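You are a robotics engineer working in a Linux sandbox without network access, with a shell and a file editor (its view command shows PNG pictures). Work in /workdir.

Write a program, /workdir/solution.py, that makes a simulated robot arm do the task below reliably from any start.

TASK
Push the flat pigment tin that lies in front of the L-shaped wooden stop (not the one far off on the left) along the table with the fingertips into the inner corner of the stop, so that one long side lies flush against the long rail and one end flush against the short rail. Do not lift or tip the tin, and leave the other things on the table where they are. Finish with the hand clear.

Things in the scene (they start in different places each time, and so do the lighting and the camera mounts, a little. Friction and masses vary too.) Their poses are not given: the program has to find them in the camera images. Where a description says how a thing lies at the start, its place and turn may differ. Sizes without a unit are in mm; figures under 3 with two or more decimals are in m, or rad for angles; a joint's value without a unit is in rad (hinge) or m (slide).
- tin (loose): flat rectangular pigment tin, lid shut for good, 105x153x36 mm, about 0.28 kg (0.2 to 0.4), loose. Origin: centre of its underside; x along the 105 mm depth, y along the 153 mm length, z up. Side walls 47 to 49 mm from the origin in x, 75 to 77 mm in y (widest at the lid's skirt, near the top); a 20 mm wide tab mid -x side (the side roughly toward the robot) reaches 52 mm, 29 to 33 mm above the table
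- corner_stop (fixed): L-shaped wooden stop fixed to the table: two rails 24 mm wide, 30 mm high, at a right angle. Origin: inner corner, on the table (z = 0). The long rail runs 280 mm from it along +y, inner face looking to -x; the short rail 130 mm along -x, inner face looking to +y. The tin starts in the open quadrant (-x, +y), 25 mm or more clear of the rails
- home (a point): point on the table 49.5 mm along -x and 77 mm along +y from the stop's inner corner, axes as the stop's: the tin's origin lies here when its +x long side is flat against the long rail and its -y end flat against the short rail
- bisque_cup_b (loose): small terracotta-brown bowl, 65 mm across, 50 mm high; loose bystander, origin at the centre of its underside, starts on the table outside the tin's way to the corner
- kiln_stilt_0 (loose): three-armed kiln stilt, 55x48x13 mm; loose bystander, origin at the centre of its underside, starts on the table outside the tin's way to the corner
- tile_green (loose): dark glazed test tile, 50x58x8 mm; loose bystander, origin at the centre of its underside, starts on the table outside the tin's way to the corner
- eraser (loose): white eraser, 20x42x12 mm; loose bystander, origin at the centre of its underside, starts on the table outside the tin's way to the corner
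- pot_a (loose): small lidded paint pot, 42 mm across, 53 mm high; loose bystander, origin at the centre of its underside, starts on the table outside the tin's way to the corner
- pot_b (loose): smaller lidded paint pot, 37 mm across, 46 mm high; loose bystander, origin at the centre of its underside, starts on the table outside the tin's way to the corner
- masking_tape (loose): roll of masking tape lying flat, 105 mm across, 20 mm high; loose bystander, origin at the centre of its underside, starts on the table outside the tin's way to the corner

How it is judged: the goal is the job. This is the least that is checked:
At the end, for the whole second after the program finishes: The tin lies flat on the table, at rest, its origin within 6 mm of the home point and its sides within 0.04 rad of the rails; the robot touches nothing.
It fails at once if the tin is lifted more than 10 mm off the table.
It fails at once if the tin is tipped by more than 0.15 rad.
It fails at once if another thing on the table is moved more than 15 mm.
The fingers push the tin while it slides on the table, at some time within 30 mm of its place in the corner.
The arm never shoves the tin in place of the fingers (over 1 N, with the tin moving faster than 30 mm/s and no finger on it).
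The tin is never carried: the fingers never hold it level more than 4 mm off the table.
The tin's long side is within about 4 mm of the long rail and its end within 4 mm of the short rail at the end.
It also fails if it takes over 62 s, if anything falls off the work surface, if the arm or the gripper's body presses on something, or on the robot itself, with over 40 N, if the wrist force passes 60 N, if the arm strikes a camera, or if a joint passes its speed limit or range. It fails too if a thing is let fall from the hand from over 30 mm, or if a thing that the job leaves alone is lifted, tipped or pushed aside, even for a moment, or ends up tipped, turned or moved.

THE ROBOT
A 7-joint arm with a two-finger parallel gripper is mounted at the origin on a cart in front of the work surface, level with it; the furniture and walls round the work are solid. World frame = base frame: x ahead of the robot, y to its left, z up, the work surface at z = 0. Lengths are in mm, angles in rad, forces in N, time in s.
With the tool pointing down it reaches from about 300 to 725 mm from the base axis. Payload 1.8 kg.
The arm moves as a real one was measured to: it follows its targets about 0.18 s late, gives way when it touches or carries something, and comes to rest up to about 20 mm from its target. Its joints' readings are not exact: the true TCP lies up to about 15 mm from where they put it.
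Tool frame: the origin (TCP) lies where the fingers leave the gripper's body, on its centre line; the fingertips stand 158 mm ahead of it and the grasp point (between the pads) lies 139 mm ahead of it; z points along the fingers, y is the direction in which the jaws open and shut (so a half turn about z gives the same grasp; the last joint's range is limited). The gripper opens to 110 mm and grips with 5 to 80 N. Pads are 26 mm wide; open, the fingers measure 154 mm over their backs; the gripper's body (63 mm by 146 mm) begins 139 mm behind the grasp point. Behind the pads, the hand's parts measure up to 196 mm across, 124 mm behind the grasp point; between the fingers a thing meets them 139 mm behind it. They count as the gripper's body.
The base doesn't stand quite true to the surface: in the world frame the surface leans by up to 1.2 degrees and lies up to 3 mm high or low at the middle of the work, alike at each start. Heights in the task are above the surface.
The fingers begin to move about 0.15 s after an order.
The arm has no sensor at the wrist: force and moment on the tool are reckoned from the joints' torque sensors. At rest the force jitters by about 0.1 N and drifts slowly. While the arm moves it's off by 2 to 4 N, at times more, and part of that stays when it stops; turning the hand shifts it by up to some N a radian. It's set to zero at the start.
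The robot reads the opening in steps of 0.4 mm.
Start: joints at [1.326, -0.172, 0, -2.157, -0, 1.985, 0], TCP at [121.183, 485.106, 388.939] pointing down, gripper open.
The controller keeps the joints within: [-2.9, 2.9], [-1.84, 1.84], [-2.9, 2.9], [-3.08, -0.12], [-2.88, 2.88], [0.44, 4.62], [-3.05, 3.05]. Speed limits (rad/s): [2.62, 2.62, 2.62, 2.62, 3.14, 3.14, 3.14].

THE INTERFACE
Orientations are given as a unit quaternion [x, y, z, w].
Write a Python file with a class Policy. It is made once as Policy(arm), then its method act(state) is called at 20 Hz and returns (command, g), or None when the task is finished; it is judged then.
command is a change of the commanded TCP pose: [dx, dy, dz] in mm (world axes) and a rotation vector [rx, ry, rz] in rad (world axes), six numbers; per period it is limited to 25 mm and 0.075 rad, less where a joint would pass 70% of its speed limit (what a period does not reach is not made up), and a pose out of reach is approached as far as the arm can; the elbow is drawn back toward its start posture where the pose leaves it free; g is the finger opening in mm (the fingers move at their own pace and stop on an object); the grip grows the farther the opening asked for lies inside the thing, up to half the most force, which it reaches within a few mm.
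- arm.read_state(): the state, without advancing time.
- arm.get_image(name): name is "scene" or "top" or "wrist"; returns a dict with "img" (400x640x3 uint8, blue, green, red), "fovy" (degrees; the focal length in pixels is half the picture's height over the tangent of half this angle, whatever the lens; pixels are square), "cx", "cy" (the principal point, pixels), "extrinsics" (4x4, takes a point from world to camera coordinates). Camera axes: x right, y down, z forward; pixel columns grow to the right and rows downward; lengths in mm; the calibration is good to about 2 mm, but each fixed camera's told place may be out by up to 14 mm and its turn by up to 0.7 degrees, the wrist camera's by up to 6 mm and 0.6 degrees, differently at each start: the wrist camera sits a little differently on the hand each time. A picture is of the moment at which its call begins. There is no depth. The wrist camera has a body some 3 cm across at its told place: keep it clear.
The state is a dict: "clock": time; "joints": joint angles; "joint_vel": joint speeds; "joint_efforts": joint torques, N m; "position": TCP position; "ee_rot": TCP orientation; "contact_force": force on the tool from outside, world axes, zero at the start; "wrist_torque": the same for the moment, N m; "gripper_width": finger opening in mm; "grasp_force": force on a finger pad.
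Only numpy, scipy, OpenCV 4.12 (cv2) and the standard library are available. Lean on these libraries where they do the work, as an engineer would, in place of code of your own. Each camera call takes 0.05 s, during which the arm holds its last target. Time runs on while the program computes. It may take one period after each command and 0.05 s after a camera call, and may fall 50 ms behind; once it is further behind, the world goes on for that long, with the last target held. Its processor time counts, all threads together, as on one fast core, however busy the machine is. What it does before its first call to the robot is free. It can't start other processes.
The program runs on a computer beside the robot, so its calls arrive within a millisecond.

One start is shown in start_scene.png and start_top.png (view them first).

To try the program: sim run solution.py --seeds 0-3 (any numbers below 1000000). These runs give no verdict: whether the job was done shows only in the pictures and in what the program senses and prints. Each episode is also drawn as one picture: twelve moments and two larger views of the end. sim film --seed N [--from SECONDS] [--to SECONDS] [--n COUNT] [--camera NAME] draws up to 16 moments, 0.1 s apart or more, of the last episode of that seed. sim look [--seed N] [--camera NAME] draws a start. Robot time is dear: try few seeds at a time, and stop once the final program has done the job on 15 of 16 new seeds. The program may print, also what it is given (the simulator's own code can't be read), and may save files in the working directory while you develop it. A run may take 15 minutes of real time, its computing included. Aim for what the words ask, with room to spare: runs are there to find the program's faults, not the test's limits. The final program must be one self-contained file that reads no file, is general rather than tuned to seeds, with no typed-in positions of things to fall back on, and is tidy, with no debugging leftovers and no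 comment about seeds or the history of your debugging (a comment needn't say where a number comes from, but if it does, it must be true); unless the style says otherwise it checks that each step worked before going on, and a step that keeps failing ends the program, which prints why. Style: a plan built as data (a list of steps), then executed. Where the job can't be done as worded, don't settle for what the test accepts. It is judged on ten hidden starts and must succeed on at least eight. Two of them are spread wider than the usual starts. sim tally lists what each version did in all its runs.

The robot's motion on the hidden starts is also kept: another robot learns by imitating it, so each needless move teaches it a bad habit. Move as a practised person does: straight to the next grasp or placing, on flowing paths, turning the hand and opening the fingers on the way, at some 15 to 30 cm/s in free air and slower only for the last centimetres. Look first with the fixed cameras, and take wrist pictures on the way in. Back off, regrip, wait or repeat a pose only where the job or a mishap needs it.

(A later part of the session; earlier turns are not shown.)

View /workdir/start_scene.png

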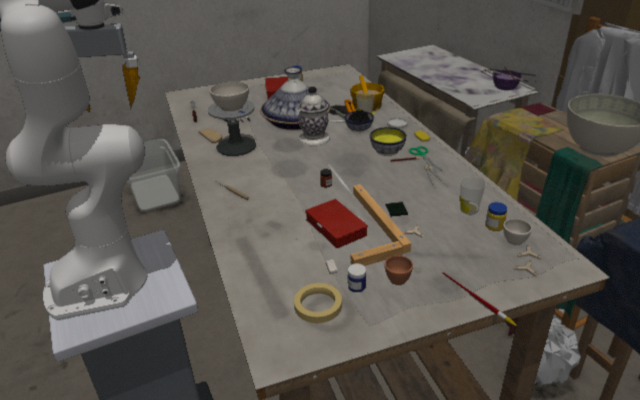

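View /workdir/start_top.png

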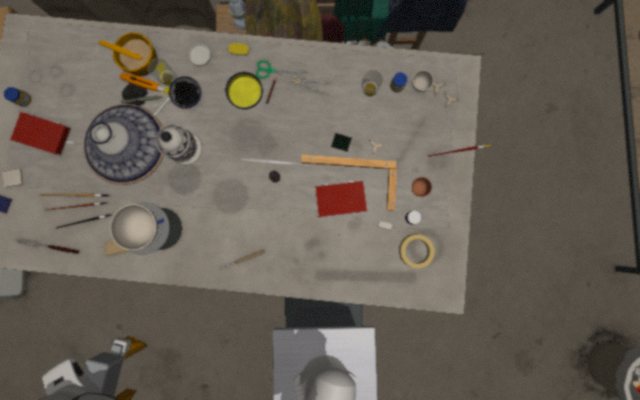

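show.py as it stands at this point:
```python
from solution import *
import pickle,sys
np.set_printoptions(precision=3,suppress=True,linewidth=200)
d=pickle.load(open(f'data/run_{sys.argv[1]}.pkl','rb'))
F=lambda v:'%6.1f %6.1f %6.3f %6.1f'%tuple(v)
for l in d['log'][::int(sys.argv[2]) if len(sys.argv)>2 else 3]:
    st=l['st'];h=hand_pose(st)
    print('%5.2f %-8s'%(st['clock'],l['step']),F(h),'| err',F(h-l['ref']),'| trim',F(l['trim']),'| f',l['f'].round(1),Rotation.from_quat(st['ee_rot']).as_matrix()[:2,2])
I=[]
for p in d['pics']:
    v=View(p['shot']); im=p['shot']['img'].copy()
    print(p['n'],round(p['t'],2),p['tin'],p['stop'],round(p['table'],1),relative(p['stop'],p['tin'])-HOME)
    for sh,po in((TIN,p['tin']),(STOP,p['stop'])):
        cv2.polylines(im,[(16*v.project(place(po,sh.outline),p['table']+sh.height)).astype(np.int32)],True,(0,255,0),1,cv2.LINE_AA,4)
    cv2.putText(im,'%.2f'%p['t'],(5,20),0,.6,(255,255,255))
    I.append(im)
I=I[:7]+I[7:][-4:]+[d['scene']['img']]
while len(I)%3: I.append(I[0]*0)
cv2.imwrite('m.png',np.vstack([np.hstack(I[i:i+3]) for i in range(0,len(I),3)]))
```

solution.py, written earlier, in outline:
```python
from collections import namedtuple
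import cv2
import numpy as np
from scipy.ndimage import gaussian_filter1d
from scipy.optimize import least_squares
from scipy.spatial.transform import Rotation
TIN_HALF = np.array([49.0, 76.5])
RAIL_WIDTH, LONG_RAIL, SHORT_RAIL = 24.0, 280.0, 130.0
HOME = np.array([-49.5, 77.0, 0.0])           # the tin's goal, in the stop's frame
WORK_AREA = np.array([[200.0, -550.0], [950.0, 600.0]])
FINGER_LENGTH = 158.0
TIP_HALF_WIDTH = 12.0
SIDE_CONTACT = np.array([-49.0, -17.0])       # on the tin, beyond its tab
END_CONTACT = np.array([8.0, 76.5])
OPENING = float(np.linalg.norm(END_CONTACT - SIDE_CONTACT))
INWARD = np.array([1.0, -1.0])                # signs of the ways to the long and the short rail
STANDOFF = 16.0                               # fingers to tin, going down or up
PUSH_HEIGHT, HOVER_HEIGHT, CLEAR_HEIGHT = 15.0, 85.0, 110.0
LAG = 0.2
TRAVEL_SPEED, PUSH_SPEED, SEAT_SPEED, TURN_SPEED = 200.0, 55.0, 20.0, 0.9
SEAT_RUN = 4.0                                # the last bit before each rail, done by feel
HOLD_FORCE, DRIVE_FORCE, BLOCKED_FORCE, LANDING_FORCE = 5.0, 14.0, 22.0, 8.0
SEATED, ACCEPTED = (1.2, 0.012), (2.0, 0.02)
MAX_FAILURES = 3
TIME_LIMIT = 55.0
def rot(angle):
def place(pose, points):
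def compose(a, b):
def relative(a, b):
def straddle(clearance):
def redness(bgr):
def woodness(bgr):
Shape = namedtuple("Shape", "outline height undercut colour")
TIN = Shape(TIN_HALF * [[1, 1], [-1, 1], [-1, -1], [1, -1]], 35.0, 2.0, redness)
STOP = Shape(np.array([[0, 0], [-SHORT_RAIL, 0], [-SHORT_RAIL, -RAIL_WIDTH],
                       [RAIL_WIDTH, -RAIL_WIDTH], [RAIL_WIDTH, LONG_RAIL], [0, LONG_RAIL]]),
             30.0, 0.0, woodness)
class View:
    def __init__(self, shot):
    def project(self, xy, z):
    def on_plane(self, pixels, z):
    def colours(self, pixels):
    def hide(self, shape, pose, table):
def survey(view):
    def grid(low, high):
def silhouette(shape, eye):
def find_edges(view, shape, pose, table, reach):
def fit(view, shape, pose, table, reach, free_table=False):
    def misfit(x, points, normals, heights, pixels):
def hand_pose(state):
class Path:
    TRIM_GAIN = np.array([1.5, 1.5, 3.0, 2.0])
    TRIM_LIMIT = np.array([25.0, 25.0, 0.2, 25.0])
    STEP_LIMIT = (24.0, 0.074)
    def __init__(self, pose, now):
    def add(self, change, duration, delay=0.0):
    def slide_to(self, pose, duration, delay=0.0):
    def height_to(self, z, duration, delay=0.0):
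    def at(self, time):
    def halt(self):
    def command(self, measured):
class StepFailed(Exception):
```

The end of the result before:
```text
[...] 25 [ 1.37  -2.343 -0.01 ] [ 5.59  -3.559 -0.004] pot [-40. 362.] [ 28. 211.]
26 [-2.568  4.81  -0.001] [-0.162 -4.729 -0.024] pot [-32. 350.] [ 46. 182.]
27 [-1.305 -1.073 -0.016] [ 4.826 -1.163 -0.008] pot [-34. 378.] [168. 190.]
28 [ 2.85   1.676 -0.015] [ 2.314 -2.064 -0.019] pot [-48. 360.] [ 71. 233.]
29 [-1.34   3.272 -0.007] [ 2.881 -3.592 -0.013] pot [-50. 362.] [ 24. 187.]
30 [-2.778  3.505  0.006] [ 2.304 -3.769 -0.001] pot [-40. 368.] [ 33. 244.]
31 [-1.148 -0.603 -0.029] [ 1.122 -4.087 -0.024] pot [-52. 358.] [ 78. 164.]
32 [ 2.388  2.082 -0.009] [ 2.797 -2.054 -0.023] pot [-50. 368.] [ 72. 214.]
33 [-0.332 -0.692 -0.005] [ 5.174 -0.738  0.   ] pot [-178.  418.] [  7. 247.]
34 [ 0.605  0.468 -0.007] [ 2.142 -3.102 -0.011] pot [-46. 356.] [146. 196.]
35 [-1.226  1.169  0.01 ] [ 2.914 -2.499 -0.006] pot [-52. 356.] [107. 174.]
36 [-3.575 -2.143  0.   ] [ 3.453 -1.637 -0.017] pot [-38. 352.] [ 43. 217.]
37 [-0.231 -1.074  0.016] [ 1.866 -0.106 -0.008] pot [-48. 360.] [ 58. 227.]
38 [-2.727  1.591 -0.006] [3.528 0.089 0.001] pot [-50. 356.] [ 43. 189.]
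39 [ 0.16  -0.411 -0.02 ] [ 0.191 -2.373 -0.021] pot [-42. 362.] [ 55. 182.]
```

```bash
cd /workdir; cat solution.py dbg_tail.py > dbg.py; sim run dbg.py --seeds 0; python3 show.py 26828
```

View /workdir/m.png

```text
seed 0: ran (10.2 s)
  peaks (forces smoothed over 0.04 s; joint_speed as a share of its limit): {'wrist_N': 8.68, 'joint_speed': 0.2}
  printed:
    tin is home: gaps -0.4 mm (long rail) and -0.0 mm (short rail), angle 0.008 rad
    key 26828
seed 0 drawn, picture: /workdir/pics/film_4_0.png
1 run
 0.00 locate    121.0  484.4  1.326  226.5 | err    0.0    0.0  0.000    0.0 | trim    0.0    0.0  0.000   -0.0 | f [0. 0. 0.] [-0.002 -0.008]
 0.20 reach     121.0  484.4  1.326  226.5 | err    0.0    0.0  0.000   -0.0 | trim    0.0   -0.0 -0.000   -0.0 | f [-0.1 -0.1 -0.1] [-0.002 -0.008]
 0.35 reach     121.1  484.4  1.326  226.5 | err   -0.3    0.3  0.001    0.1 | trim    0.2   -0.1 -0.002   -0.1 | f [-0.3 -0.2  0. ] [-0.002 -0.008]
 0.50 reach     123.8  483.1  1.318  225.8 | err   -2.6    2.9  0.016    1.0 | trim    0.9   -0.8 -0.009   -0.4 | f [-1.  -0.2 -0.8] [-0.003 -0.01 ]
 0.65 reach     133.7  476.3  1.276  221.6 | err   -3.6    4.8  0.022    0.3 | trim    1.9   -2.0 -0.021   -0.7 | f [-0.5  1.   0.8] [-0.007 -0.018]
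 0.80 reach     151.0  464.3  1.198  214.7 | err   -3.0    5.9  0.018   -1.4 | trim    2.9   -3.4 -0.032   -0.6 | f [-0.3  1.7 -0.7] [-0.014 -0.025]
 0.95 reach     174.0  447.3  1.096  207.4 | err   -1.7    6.2  0.011   -1.9 | trim    3.6   -5.0 -0.040   -0.1 | f [ 0.5 -0.1 -0.6] [-0.018 -0.026]
 1.10 reach     201.9  425.2  0.974  200.0 | err   -0.1    4.9  0.006   -1.0 | trim    3.9   -6.4 -0.044    0.2 | f [ 1.5 -0.  -1.2] [-0.019 -0.025]
 1.25 reach     232.9  399.2  0.838  191.8 | err    0.7    2.9  0.003    0.4 | trim    4.0   -7.3 -0.047    0.2 | f [ 2.3 -2.1  0.5] [-0.02  -0.023]
 1.40 reach     266.3  370.7  0.690  182.2 | err    0.8    0.8  0.002    1.3 | trim    3.9   -7.7 -0.049   -0.2 | f [ 3.4  0.5 -1.6] [-0.02  -0.019]
 1.55 reach     300.6  340.6  0.534  171.9 | err   -0.4   -1.3  0.002    2.1 | trim    4.0   -7.7 -0.051   -0.7 | f [ 4.  -2.3 -1.5] [-0.02  -0.014]
 1.70 reach     334.5  309.4  0.372  162.6 | err   -3.1   -3.4  0.002    4.3 | trim    4.5   -7.1 -0.052   -1.8 | f [ 3.3 -4.7 -0.6] [-0.018 -0.006]
 1.85 reach     369.0  279.3  0.210  151.7 | err   -5.4   -4.3  0.002    5.1 | trim    5.5   -6.1 -0.053   -3.3 | f [ 6.  -5.6 -0.3] [-0.014  0.002]
 2.00 reach     402.3  248.0  0.053  137.3 | err   -8.2   -7.0  0.004    2.0 | trim    7.1   -4.7 -0.054   -4.2 | f [ 4.4 -5.8 -2.7] [-0.009  0.   ]
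 2.15 reach     435.7  219.3 -0.098  124.8 | err   -9.1   -8.6  0.005    0.3 | trim    9.0   -2.8 -0.055   -4.4 | f [ 5.1 -6.6 -1.2] [-0.005 -0.005]
 2.30 reach     468.0  195.9 -0.240  114.7 | err   -8.5   -6.9  0.002    0.2 | trim   10.8   -0.9 -0.055   -4.4 | f [ 4.7 -7.3 -0.9] [-0.006 -0.005]
 2.45 reach     498.0  175.9 -0.368  105.7 | err   -6.6   -4.6 -0.001    0.1 | trim   12.3    0.4 -0.053   -4.3 | f [ 5.3 -9.2 -0.5] [-0.008 -0.006]
 2.60 lower     524.4  158.7 -0.476   97.4 | err   -4.0   -3.0 -0.004   -0.8 | trim   13.1    1.4 -0.049   -4.1 | f [  5.4 -10.6  -1.8] [-0.009 -0.007]
 2.80 lower     551.7  141.2 -0.580   88.0 | err   -0.7   -1.4 -0.002   -2.6 | trim   13.1    2.0 -0.046   -3.3 | f [  4.4 -11.7  -1.1] [-0.007 -0.01 ]
 2.95 lower     566.4  130.8 -0.637   82.8 | err    2.9   -2.1 -0.009   -3.2 | trim   12.4    2.5 -0.040   -2.5 | f [  5.7 -10.9   0.8] [-0.005 -0.012]
 3.15 lower     573.0  120.5 -0.668   74.5 | err    5.8   -3.9 -0.012   -1.6 | trim   11.0    3.4 -0.033   -2.0 | f [-1.3 -1.6 -0.9] [-0.011 -0.017]
 3.30 lower     573.5  118.9 -0.671   67.9 | err    8.5   -2.5 -0.015    1.9 | trim    9.3    4.2 -0.026   -2.3 | f [-2.1 -0.4  1. ] [-0.013 -0.018]
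 3.45 lower     573.0  120.1 -0.669   57.5 | err    9.6    0.1 -0.015    3.6 | trim    7.2    4.4 -0.019   -3.4 | f [-3.3 -0.2  1.9] [-0.011 -0.017]
 3.60 lower     569.7  121.3 -0.665   43.3 | err    7.7    1.7 -0.018    2.1 | trim    5.3    4.2 -0.012   -4.2 | f [-2.6 -0.5 -0.6] [-0.012 -0.017]
 3.75 push      566.2  121.6 -0.663   29.6 | err    4.5    2.1 -0.017   -0.7 | trim    4.1    3.7 -0.004   -4.0 | f [-2.6  0.6 -1.6] [-0.014 -0.018]
 3.90 push      564.0  121.6 -0.662   20.2 | err    2.3    2.2 -0.017   -3.1 | trim    3.4    3.2  0.003   -3.0 | f [-2.2 -0.7  0.2] [-0.016 -0.017]
 4.05 push      563.4  121.4 -0.659   16.8 | err    1.0    2.8 -0.013   -4.1 | trim    3.2    2.5  0.010   -1.6 | f [-3.   1.4  0.4] [-0.017 -0.014]
 4.20 push      564.4  118.1 -0.653   16.5 | err   -1.4    3.6 -0.007   -4.4 | trim    3.4    1.6  0.014   -0.3 | f [-2.4  1.9  0.5] [-0.017 -0.011]
 4.35 push      566.7  110.8 -0.649   16.9 | err   -4.1    3.3 -0.004   -4.0 | trim    4.2    0.7  0.016    1.0 | f [-3.  -0.2 -2.5] [-0.017 -0.008]
 4.50 push      572.2  101.5 -0.651   19.2 | err   -3.8    2.3 -0.001   -1.7 | trim    5.1    0.2  0.016    1.7 | f [-1.8  0.6 -0.2] [-0.011 -0.004]
 4.65 push      577.3   93.8 -0.662   21.4 | err   -2.1    2.1  0.002    0.5 | trim    5.6   -0.3  0.014    1.8 | f [-3.4  0.1 -0.6] [-0.006 -0.001]
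 4.80 push      580.9   86.7 -0.675   22.2 | err   -0.9    2.6  0.009    1.3 | trim    5.9   -0.9  0.011    1.4 | f [-3.1  1.1 -0.9] [-0.003 -0.   ]
 4.95 push      584.2   77.9 -0.691   21.9 | err   -0.5    2.9  0.019    1.0 | trim    6.0   -1.6  0.004    1.1 | f [-3.   1.7 -1.1] [-0.001  0.   ]
 5.10 push      588.3   66.8 -0.710   22.0 | err    0.2    2.3  0.026    1.1 | trim    6.1   -2.2 -0.007    0.8 | f [-3.5  0.8  0.7] [ 0.001 -0.   ]
 5.30 push      594.2   50.1 -0.746   22.0 | err    1.3    0.6  0.020    1.1 | trim    5.9   -2.5 -0.017    0.5 | f [-1.7  1.1 -0.1] [ 0.005 -0.001]
 5.45 push      598.4   38.9 -0.768   22.0 | err    1.7    1.0  0.014    1.0 | trim    5.5   -2.7 -0.023    0.2 | f [-3.1 -0.1  1.4] [ 0.008 -0.002]
 5.60 push      602.7   27.4 -0.788   21.9 | err    2.4    1.0 -0.004    1.0 | trim    5.0   -2.9 -0.022   -0.1 | f [-3.8  1.2  1.3] [ 0.011 -0.002]
 5.75 push      606.6   17.5 -0.797   21.7 | err    2.8    2.1 -0.032    0.7 | trim    4.4   -3.3 -0.010   -0.4 | f [-2.4  0.5  2. ] [ 0.013 -0.   ]
 5.95 push      610.0    6.1 -0.770   21.6 | err    2.3    3.8 -0.037    0.7 | trim    3.8   -4.0  0.006   -0.6 | f [-2.3  0.1  0.9] [0.014 0.003]
 6.10 push      612.1   -2.3 -0.737   21.6 | err    1.9    3.1 -0.024    0.6 | trim    3.4   -4.7  0.019   -0.8 | f [-3.1  2.7 -0.1] [0.014 0.004]
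 6.30 seat      614.5  -11.6 -0.707   21.5 | err    1.8    1.1 -0.006    0.5 | trim    3.4   -4.7  0.022   -0.9 | f [-2.5  1.5  1.1] [0.014 0.005]
 6.45 seat      615.6  -14.8 -0.697   21.5 | err    1.7    0.7  0.001    0.5 | trim    3.4   -4.7  0.023   -1.1 | f [-2.6  1.9  2.4] [0.014 0.005]
 6.65 seat      615.6  -15.1 -0.695   21.5 | err   -1.1    5.2  0.002    0.5 | trim    3.4   -4.7  0.022   -1.2 | f [-4.   3.3  2.9] [0.008 0.009]
 6.80 seat      615.6  -15.7 -0.696   21.5 | err   -3.1    8.0  0.001    0.5 | trim    3.4   -4.7  0.021   -1.4 | f [-5.3  4.3  2.7] [0.005 0.011]
 6.95 seat      615.6  -17.0 -0.698   21.4 | err   -3.1    8.9 -0.001    0.5 | trim    3.4   -4.7  0.021   -1.6 | f [-5.6  4.7  3.6] [0.003 0.013]
 7.15 seat      615.2  -18.9 -0.699   21.2 | err   -2.0   10.8 -0.001    0.3 | trim    3.4   -4.7  0.022   -1.7 | f [-6.3  5.3  4.5] [0.002 0.015]
 7.30 seat      615.1  -19.2 -0.698   21.1 | err   -1.0   12.2 -0.000    0.2 | trim    3.4   -4.7  0.022   -1.7 | f [-5.4  6.1  4.4] [0.002 0.017]
 7.50 withdraw  615.0  -19.4 -0.697   20.9 | err    1.6   15.5 -0.000    0.0 | trim    3.4   -4.7  0.022   -1.7 | f [-4.8  6.9  5. ] [0.002 0.02 ]
 7.65 withdraw  614.9  -19.3 -0.697   20.9 | err    2.8   16.9  0.000   -0.1 | trim    3.4   -4.7  0.022   -1.7 | f [-4.4  6.6  5.2] [0.001 0.021]
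 7.80 withdraw  614.7  -19.0 -0.690   20.7 | err    4.1   10.8  0.007   -0.2 | trim    3.4   -4.7  0.020   -1.7 | f [-4.2  4.4  3.2] [0.001 0.018]
 7.95 withdraw  613.3  -18.1 -0.677   19.7 | err    5.5    0.2  0.020   -1.2 | trim    3.4   -4.7  0.013   -1.2 | f [-1.6  0.2  0.1] [-0.003  0.011]
 8.10 withdraw  613.6  -13.6 -0.671   20.4 | err    8.5   -6.8  0.025   -8.5 | trim    3.4   -4.7  0.002    1.3 | f [-1.1  0.5 -0.8] [-0.002  0.008]
 8.25 withdraw  614.6   -6.2 -0.677   31.5 | err   11.2   -5.8  0.020  -18.7 | trim    3.4   -4.7 -0.008    6.5 | f [-3.2 -1.2 -0.9] [0.003 0.008]
 8.40 withdraw  613.4   -2.6 -0.685   59.8 | err   10.0   -2.7  0.012  -17.9 | trim    3.4   -4.7 -0.014   12.3 | f [-3.4  1.2 -0.9] [0.001 0.009]
 8.55 withdraw  613.7   -1.9 -0.692   96.9 | err   10.3   -2.0  0.005   -5.1 | trim    3.4   -4.7 -0.017   14.7 | f [-2.5  0.7  0.9] [0.005 0.01 ]
 8.70 withdraw  613.4   -1.5 -0.697  124.2 | err   10.0   -1.6 -0.000    9.2 | trim    3.4   -4.7 -0.018   12.4 | f [-2.7  0.1  2.4] [0.013 0.011]
top 0.0 [610.986  71.777  -0.109] [ 672.193 -138.066   -0.253] 0.0 [-62.364 110.796   0.145]
wrist 2.6 [604.994  63.432  -0.109] [ 666.123 -146.434   -0.254] 8.5 [-62.364 110.796   0.145]
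wrist 3.05 [603.087  63.118  -0.098] [ 666.443 -146.086   -0.243] 5.9 [-62.364 110.796   0.145]
wrist 5.2 [611.476  17.912  -0.264] [ 666.443 -146.086   -0.243] 5.9 [-43.337  68.939  -0.021]
wrist 5.75 [623.527 -24.652  -0.336] [ 667.754 -147.039   -0.237] 5.9 [-22.279  31.546  -0.099]
wrist 6.15 [632.438 -46.517  -0.268] [ 667.205 -145.746   -0.238] 5.9 [-7.649 11.256 -0.03 ]
wrist 6.55 [636.508 -55.962  -0.241] [ 665.685 -145.887   -0.244] 5.9 [-0.53   3.218  0.003]
wrist 6.95 [636.358 -57.989  -0.245] [ 665.607 -145.996   -0.244] 5.9 [-0.139  1.337 -0.002]
wrist 7.35 [635.837 -59.888  -0.246] [ 665.523 -146.069   -0.244] 5.9 [-0.132 -0.547 -0.002]
wrist 8.75 [637.483 -59.984  -0.244] [ 665.876 -146.727   -0.251] 5.9 [ 0.435 -0.039  0.008]
```

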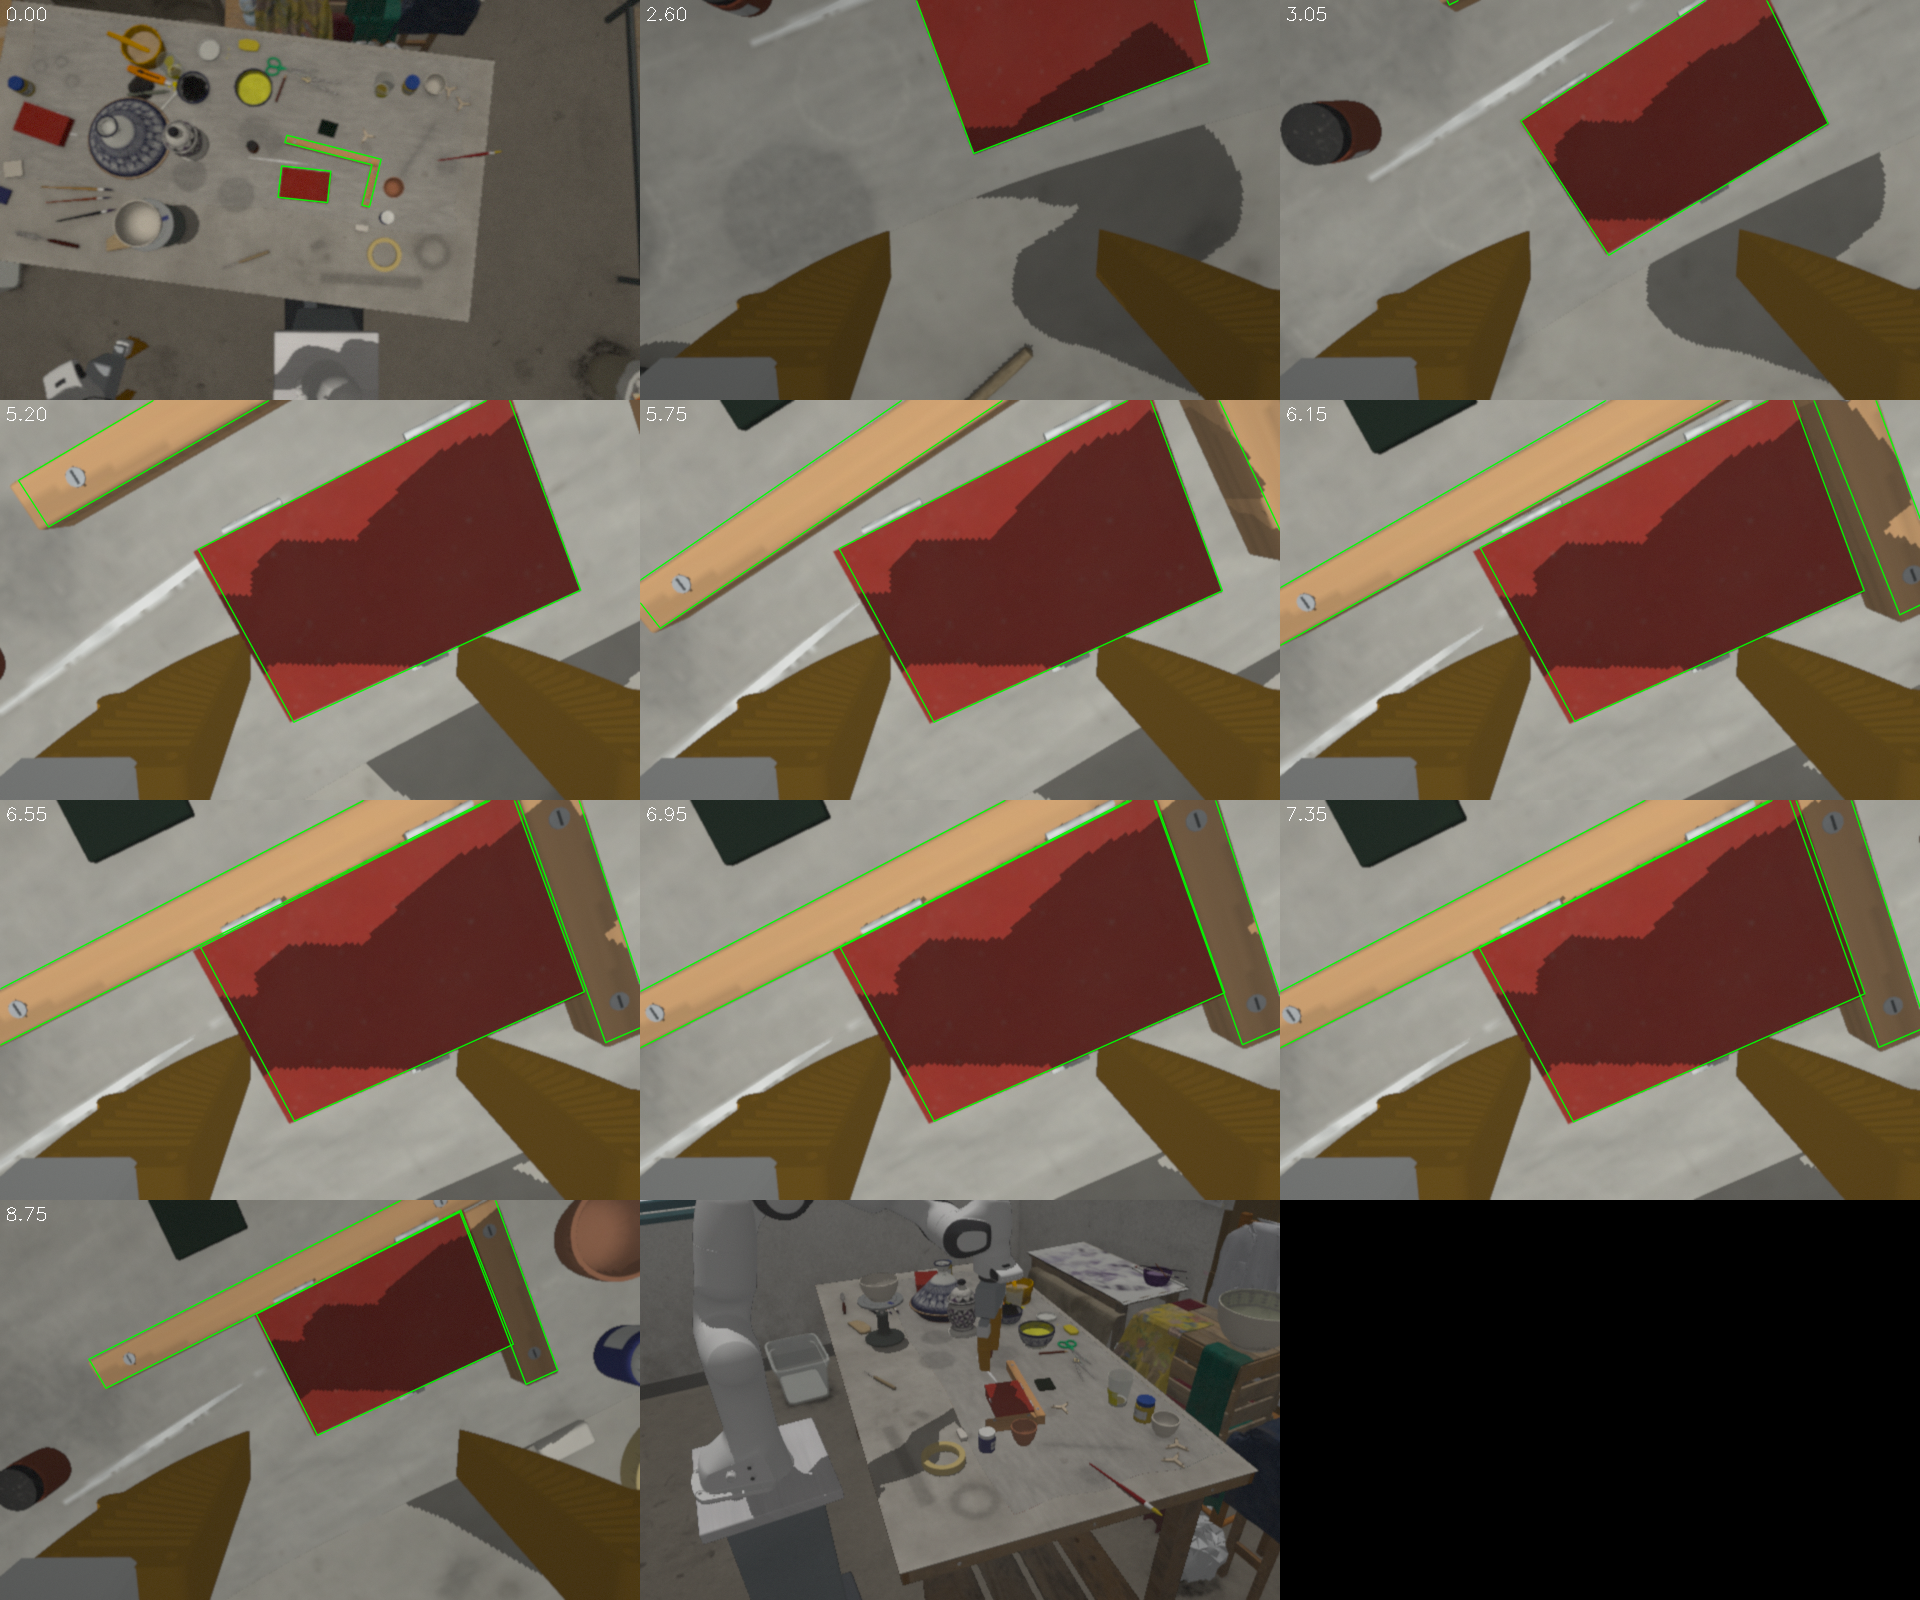

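```bash
cd /workdir; cat > t4.py <<'E'
from solution import *
import pickle,sys
np.set_printoptions(precision=3,suppress=True,linewidth=200)
d=pickle.load(open(f'data/run_{sys.argv[1]}.pkl','rb'))
for p in d['pics'][1:]:
    v=View(p['shot']); v.usable[215:]=0
    P,N,H,px=find_edges(v,TIN,p['tin'],p['table'],6)
    s=(v.on_plane(px,p['table']+H)-p['tin'][:2])@rot(p['tin'][2])
    o=[]
    for n in ([1,0],[-1,0],[0,1],[0,-1]):
        k=N@n>.9; o.append(np.median(s[k]@n) if k.any() else np.nan)
    v.hide(TIN,p['tin'],p['table'])
    print(round(p['t'],2),'depth',round(v.eye[2]-p['table']-35,1),'half',round((o[0]+o[1])/2,2),round((o[2]+o[3])/2,2),'table',round(p['table'],1),'stopfit',fit(v,STOP,p['stop'],p['table'],8,True))
E
python3 t4.py 26828
cat > t5.py <<'E'
from solution import *
import pickle,glob
for f in glob.glob('data/cap_*'):
    d=pickle.load(open(f,'rb')); v=View(d['wrist']); st=d['st']; R=Rotation.from_quat(st['ee_rot'])
    m=woodness(v.img)>0.45
    for sg,sl in((-1,slice(150,330)),(1,slice(380,560))):
        r,c=np.nonzero(m[200:,sl]); k=r<=r.min()+1
        q=st['position']+R.apply([12,sg*55.2,158]); q2=st['position']+R.apply([-12,sg*55.2,158])
        print(f,sg,c[k].mean()+sl.start,r.min()+200,v.project(q[:2],q[2]),v.project(q2[:2],q2[2]))
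E
python3 t5.py
```

```text
2.6 depth 276.3 half nan 76.5 table 8.5 stopfit None
3.05 depth 260.9 half 48.58 76.92 table 5.9 stopfit None
5.2 depth 204.3 half 48.76 77.66 table 5.9 stopfit (array([ 672.203, -144.629,   -0.222]), np.float64(8.99268893440786))
5.75 depth 204.6 half 48.86 77.97 table 5.9 stopfit (array([ 667.522, -152.995,   -0.241]), np.float64(-4.58607358346619))
6.15 depth 204.3 half 49.0 78.32 table 5.9 stopfit (array([ 666.215, -152.566,   -0.242]), np.float64(-4.572942144235262))
6.55 depth 204.0 half 49.21 78.38 table 5.9 stopfit (array([ 667.19 , -159.061,   -0.235]), np.float64(-16.01690072985508))
6.95 depth 203.2 half 49.14 78.41 table 5.9 stopfit (array([ 667.049, -159.121,   -0.235]), np.float64(-16.41693430806093))
7.35 depth 202.6 half 49.14 78.37 table 5.9 stopfit (array([ 666.255, -153.863,   -0.239]), np.float64(-7.67829087353131))
8.75 depth 311.4 half 48.6 77.34 table 5.9 stopfit (array([ 665.861, -146.031,   -0.251]), np.float64(7.564021575525947))
data/cap_26828.pkl -1 244.54545454545456 232 [245.65576 221.23943] [247.14691 264.26974]
data/cap_26828.pkl 1 463.8333333333333 231 [454.86578 221.09747] [451.73016 264.14346]
data/cap_27487.pkl -1 233.9 230 [245.63853 221.23682] [247.1303 264.2675]
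data/cap_27487.pkl 1 462.5 234 [454.85016 221.09383] [451.71506 264.1402 ]
```

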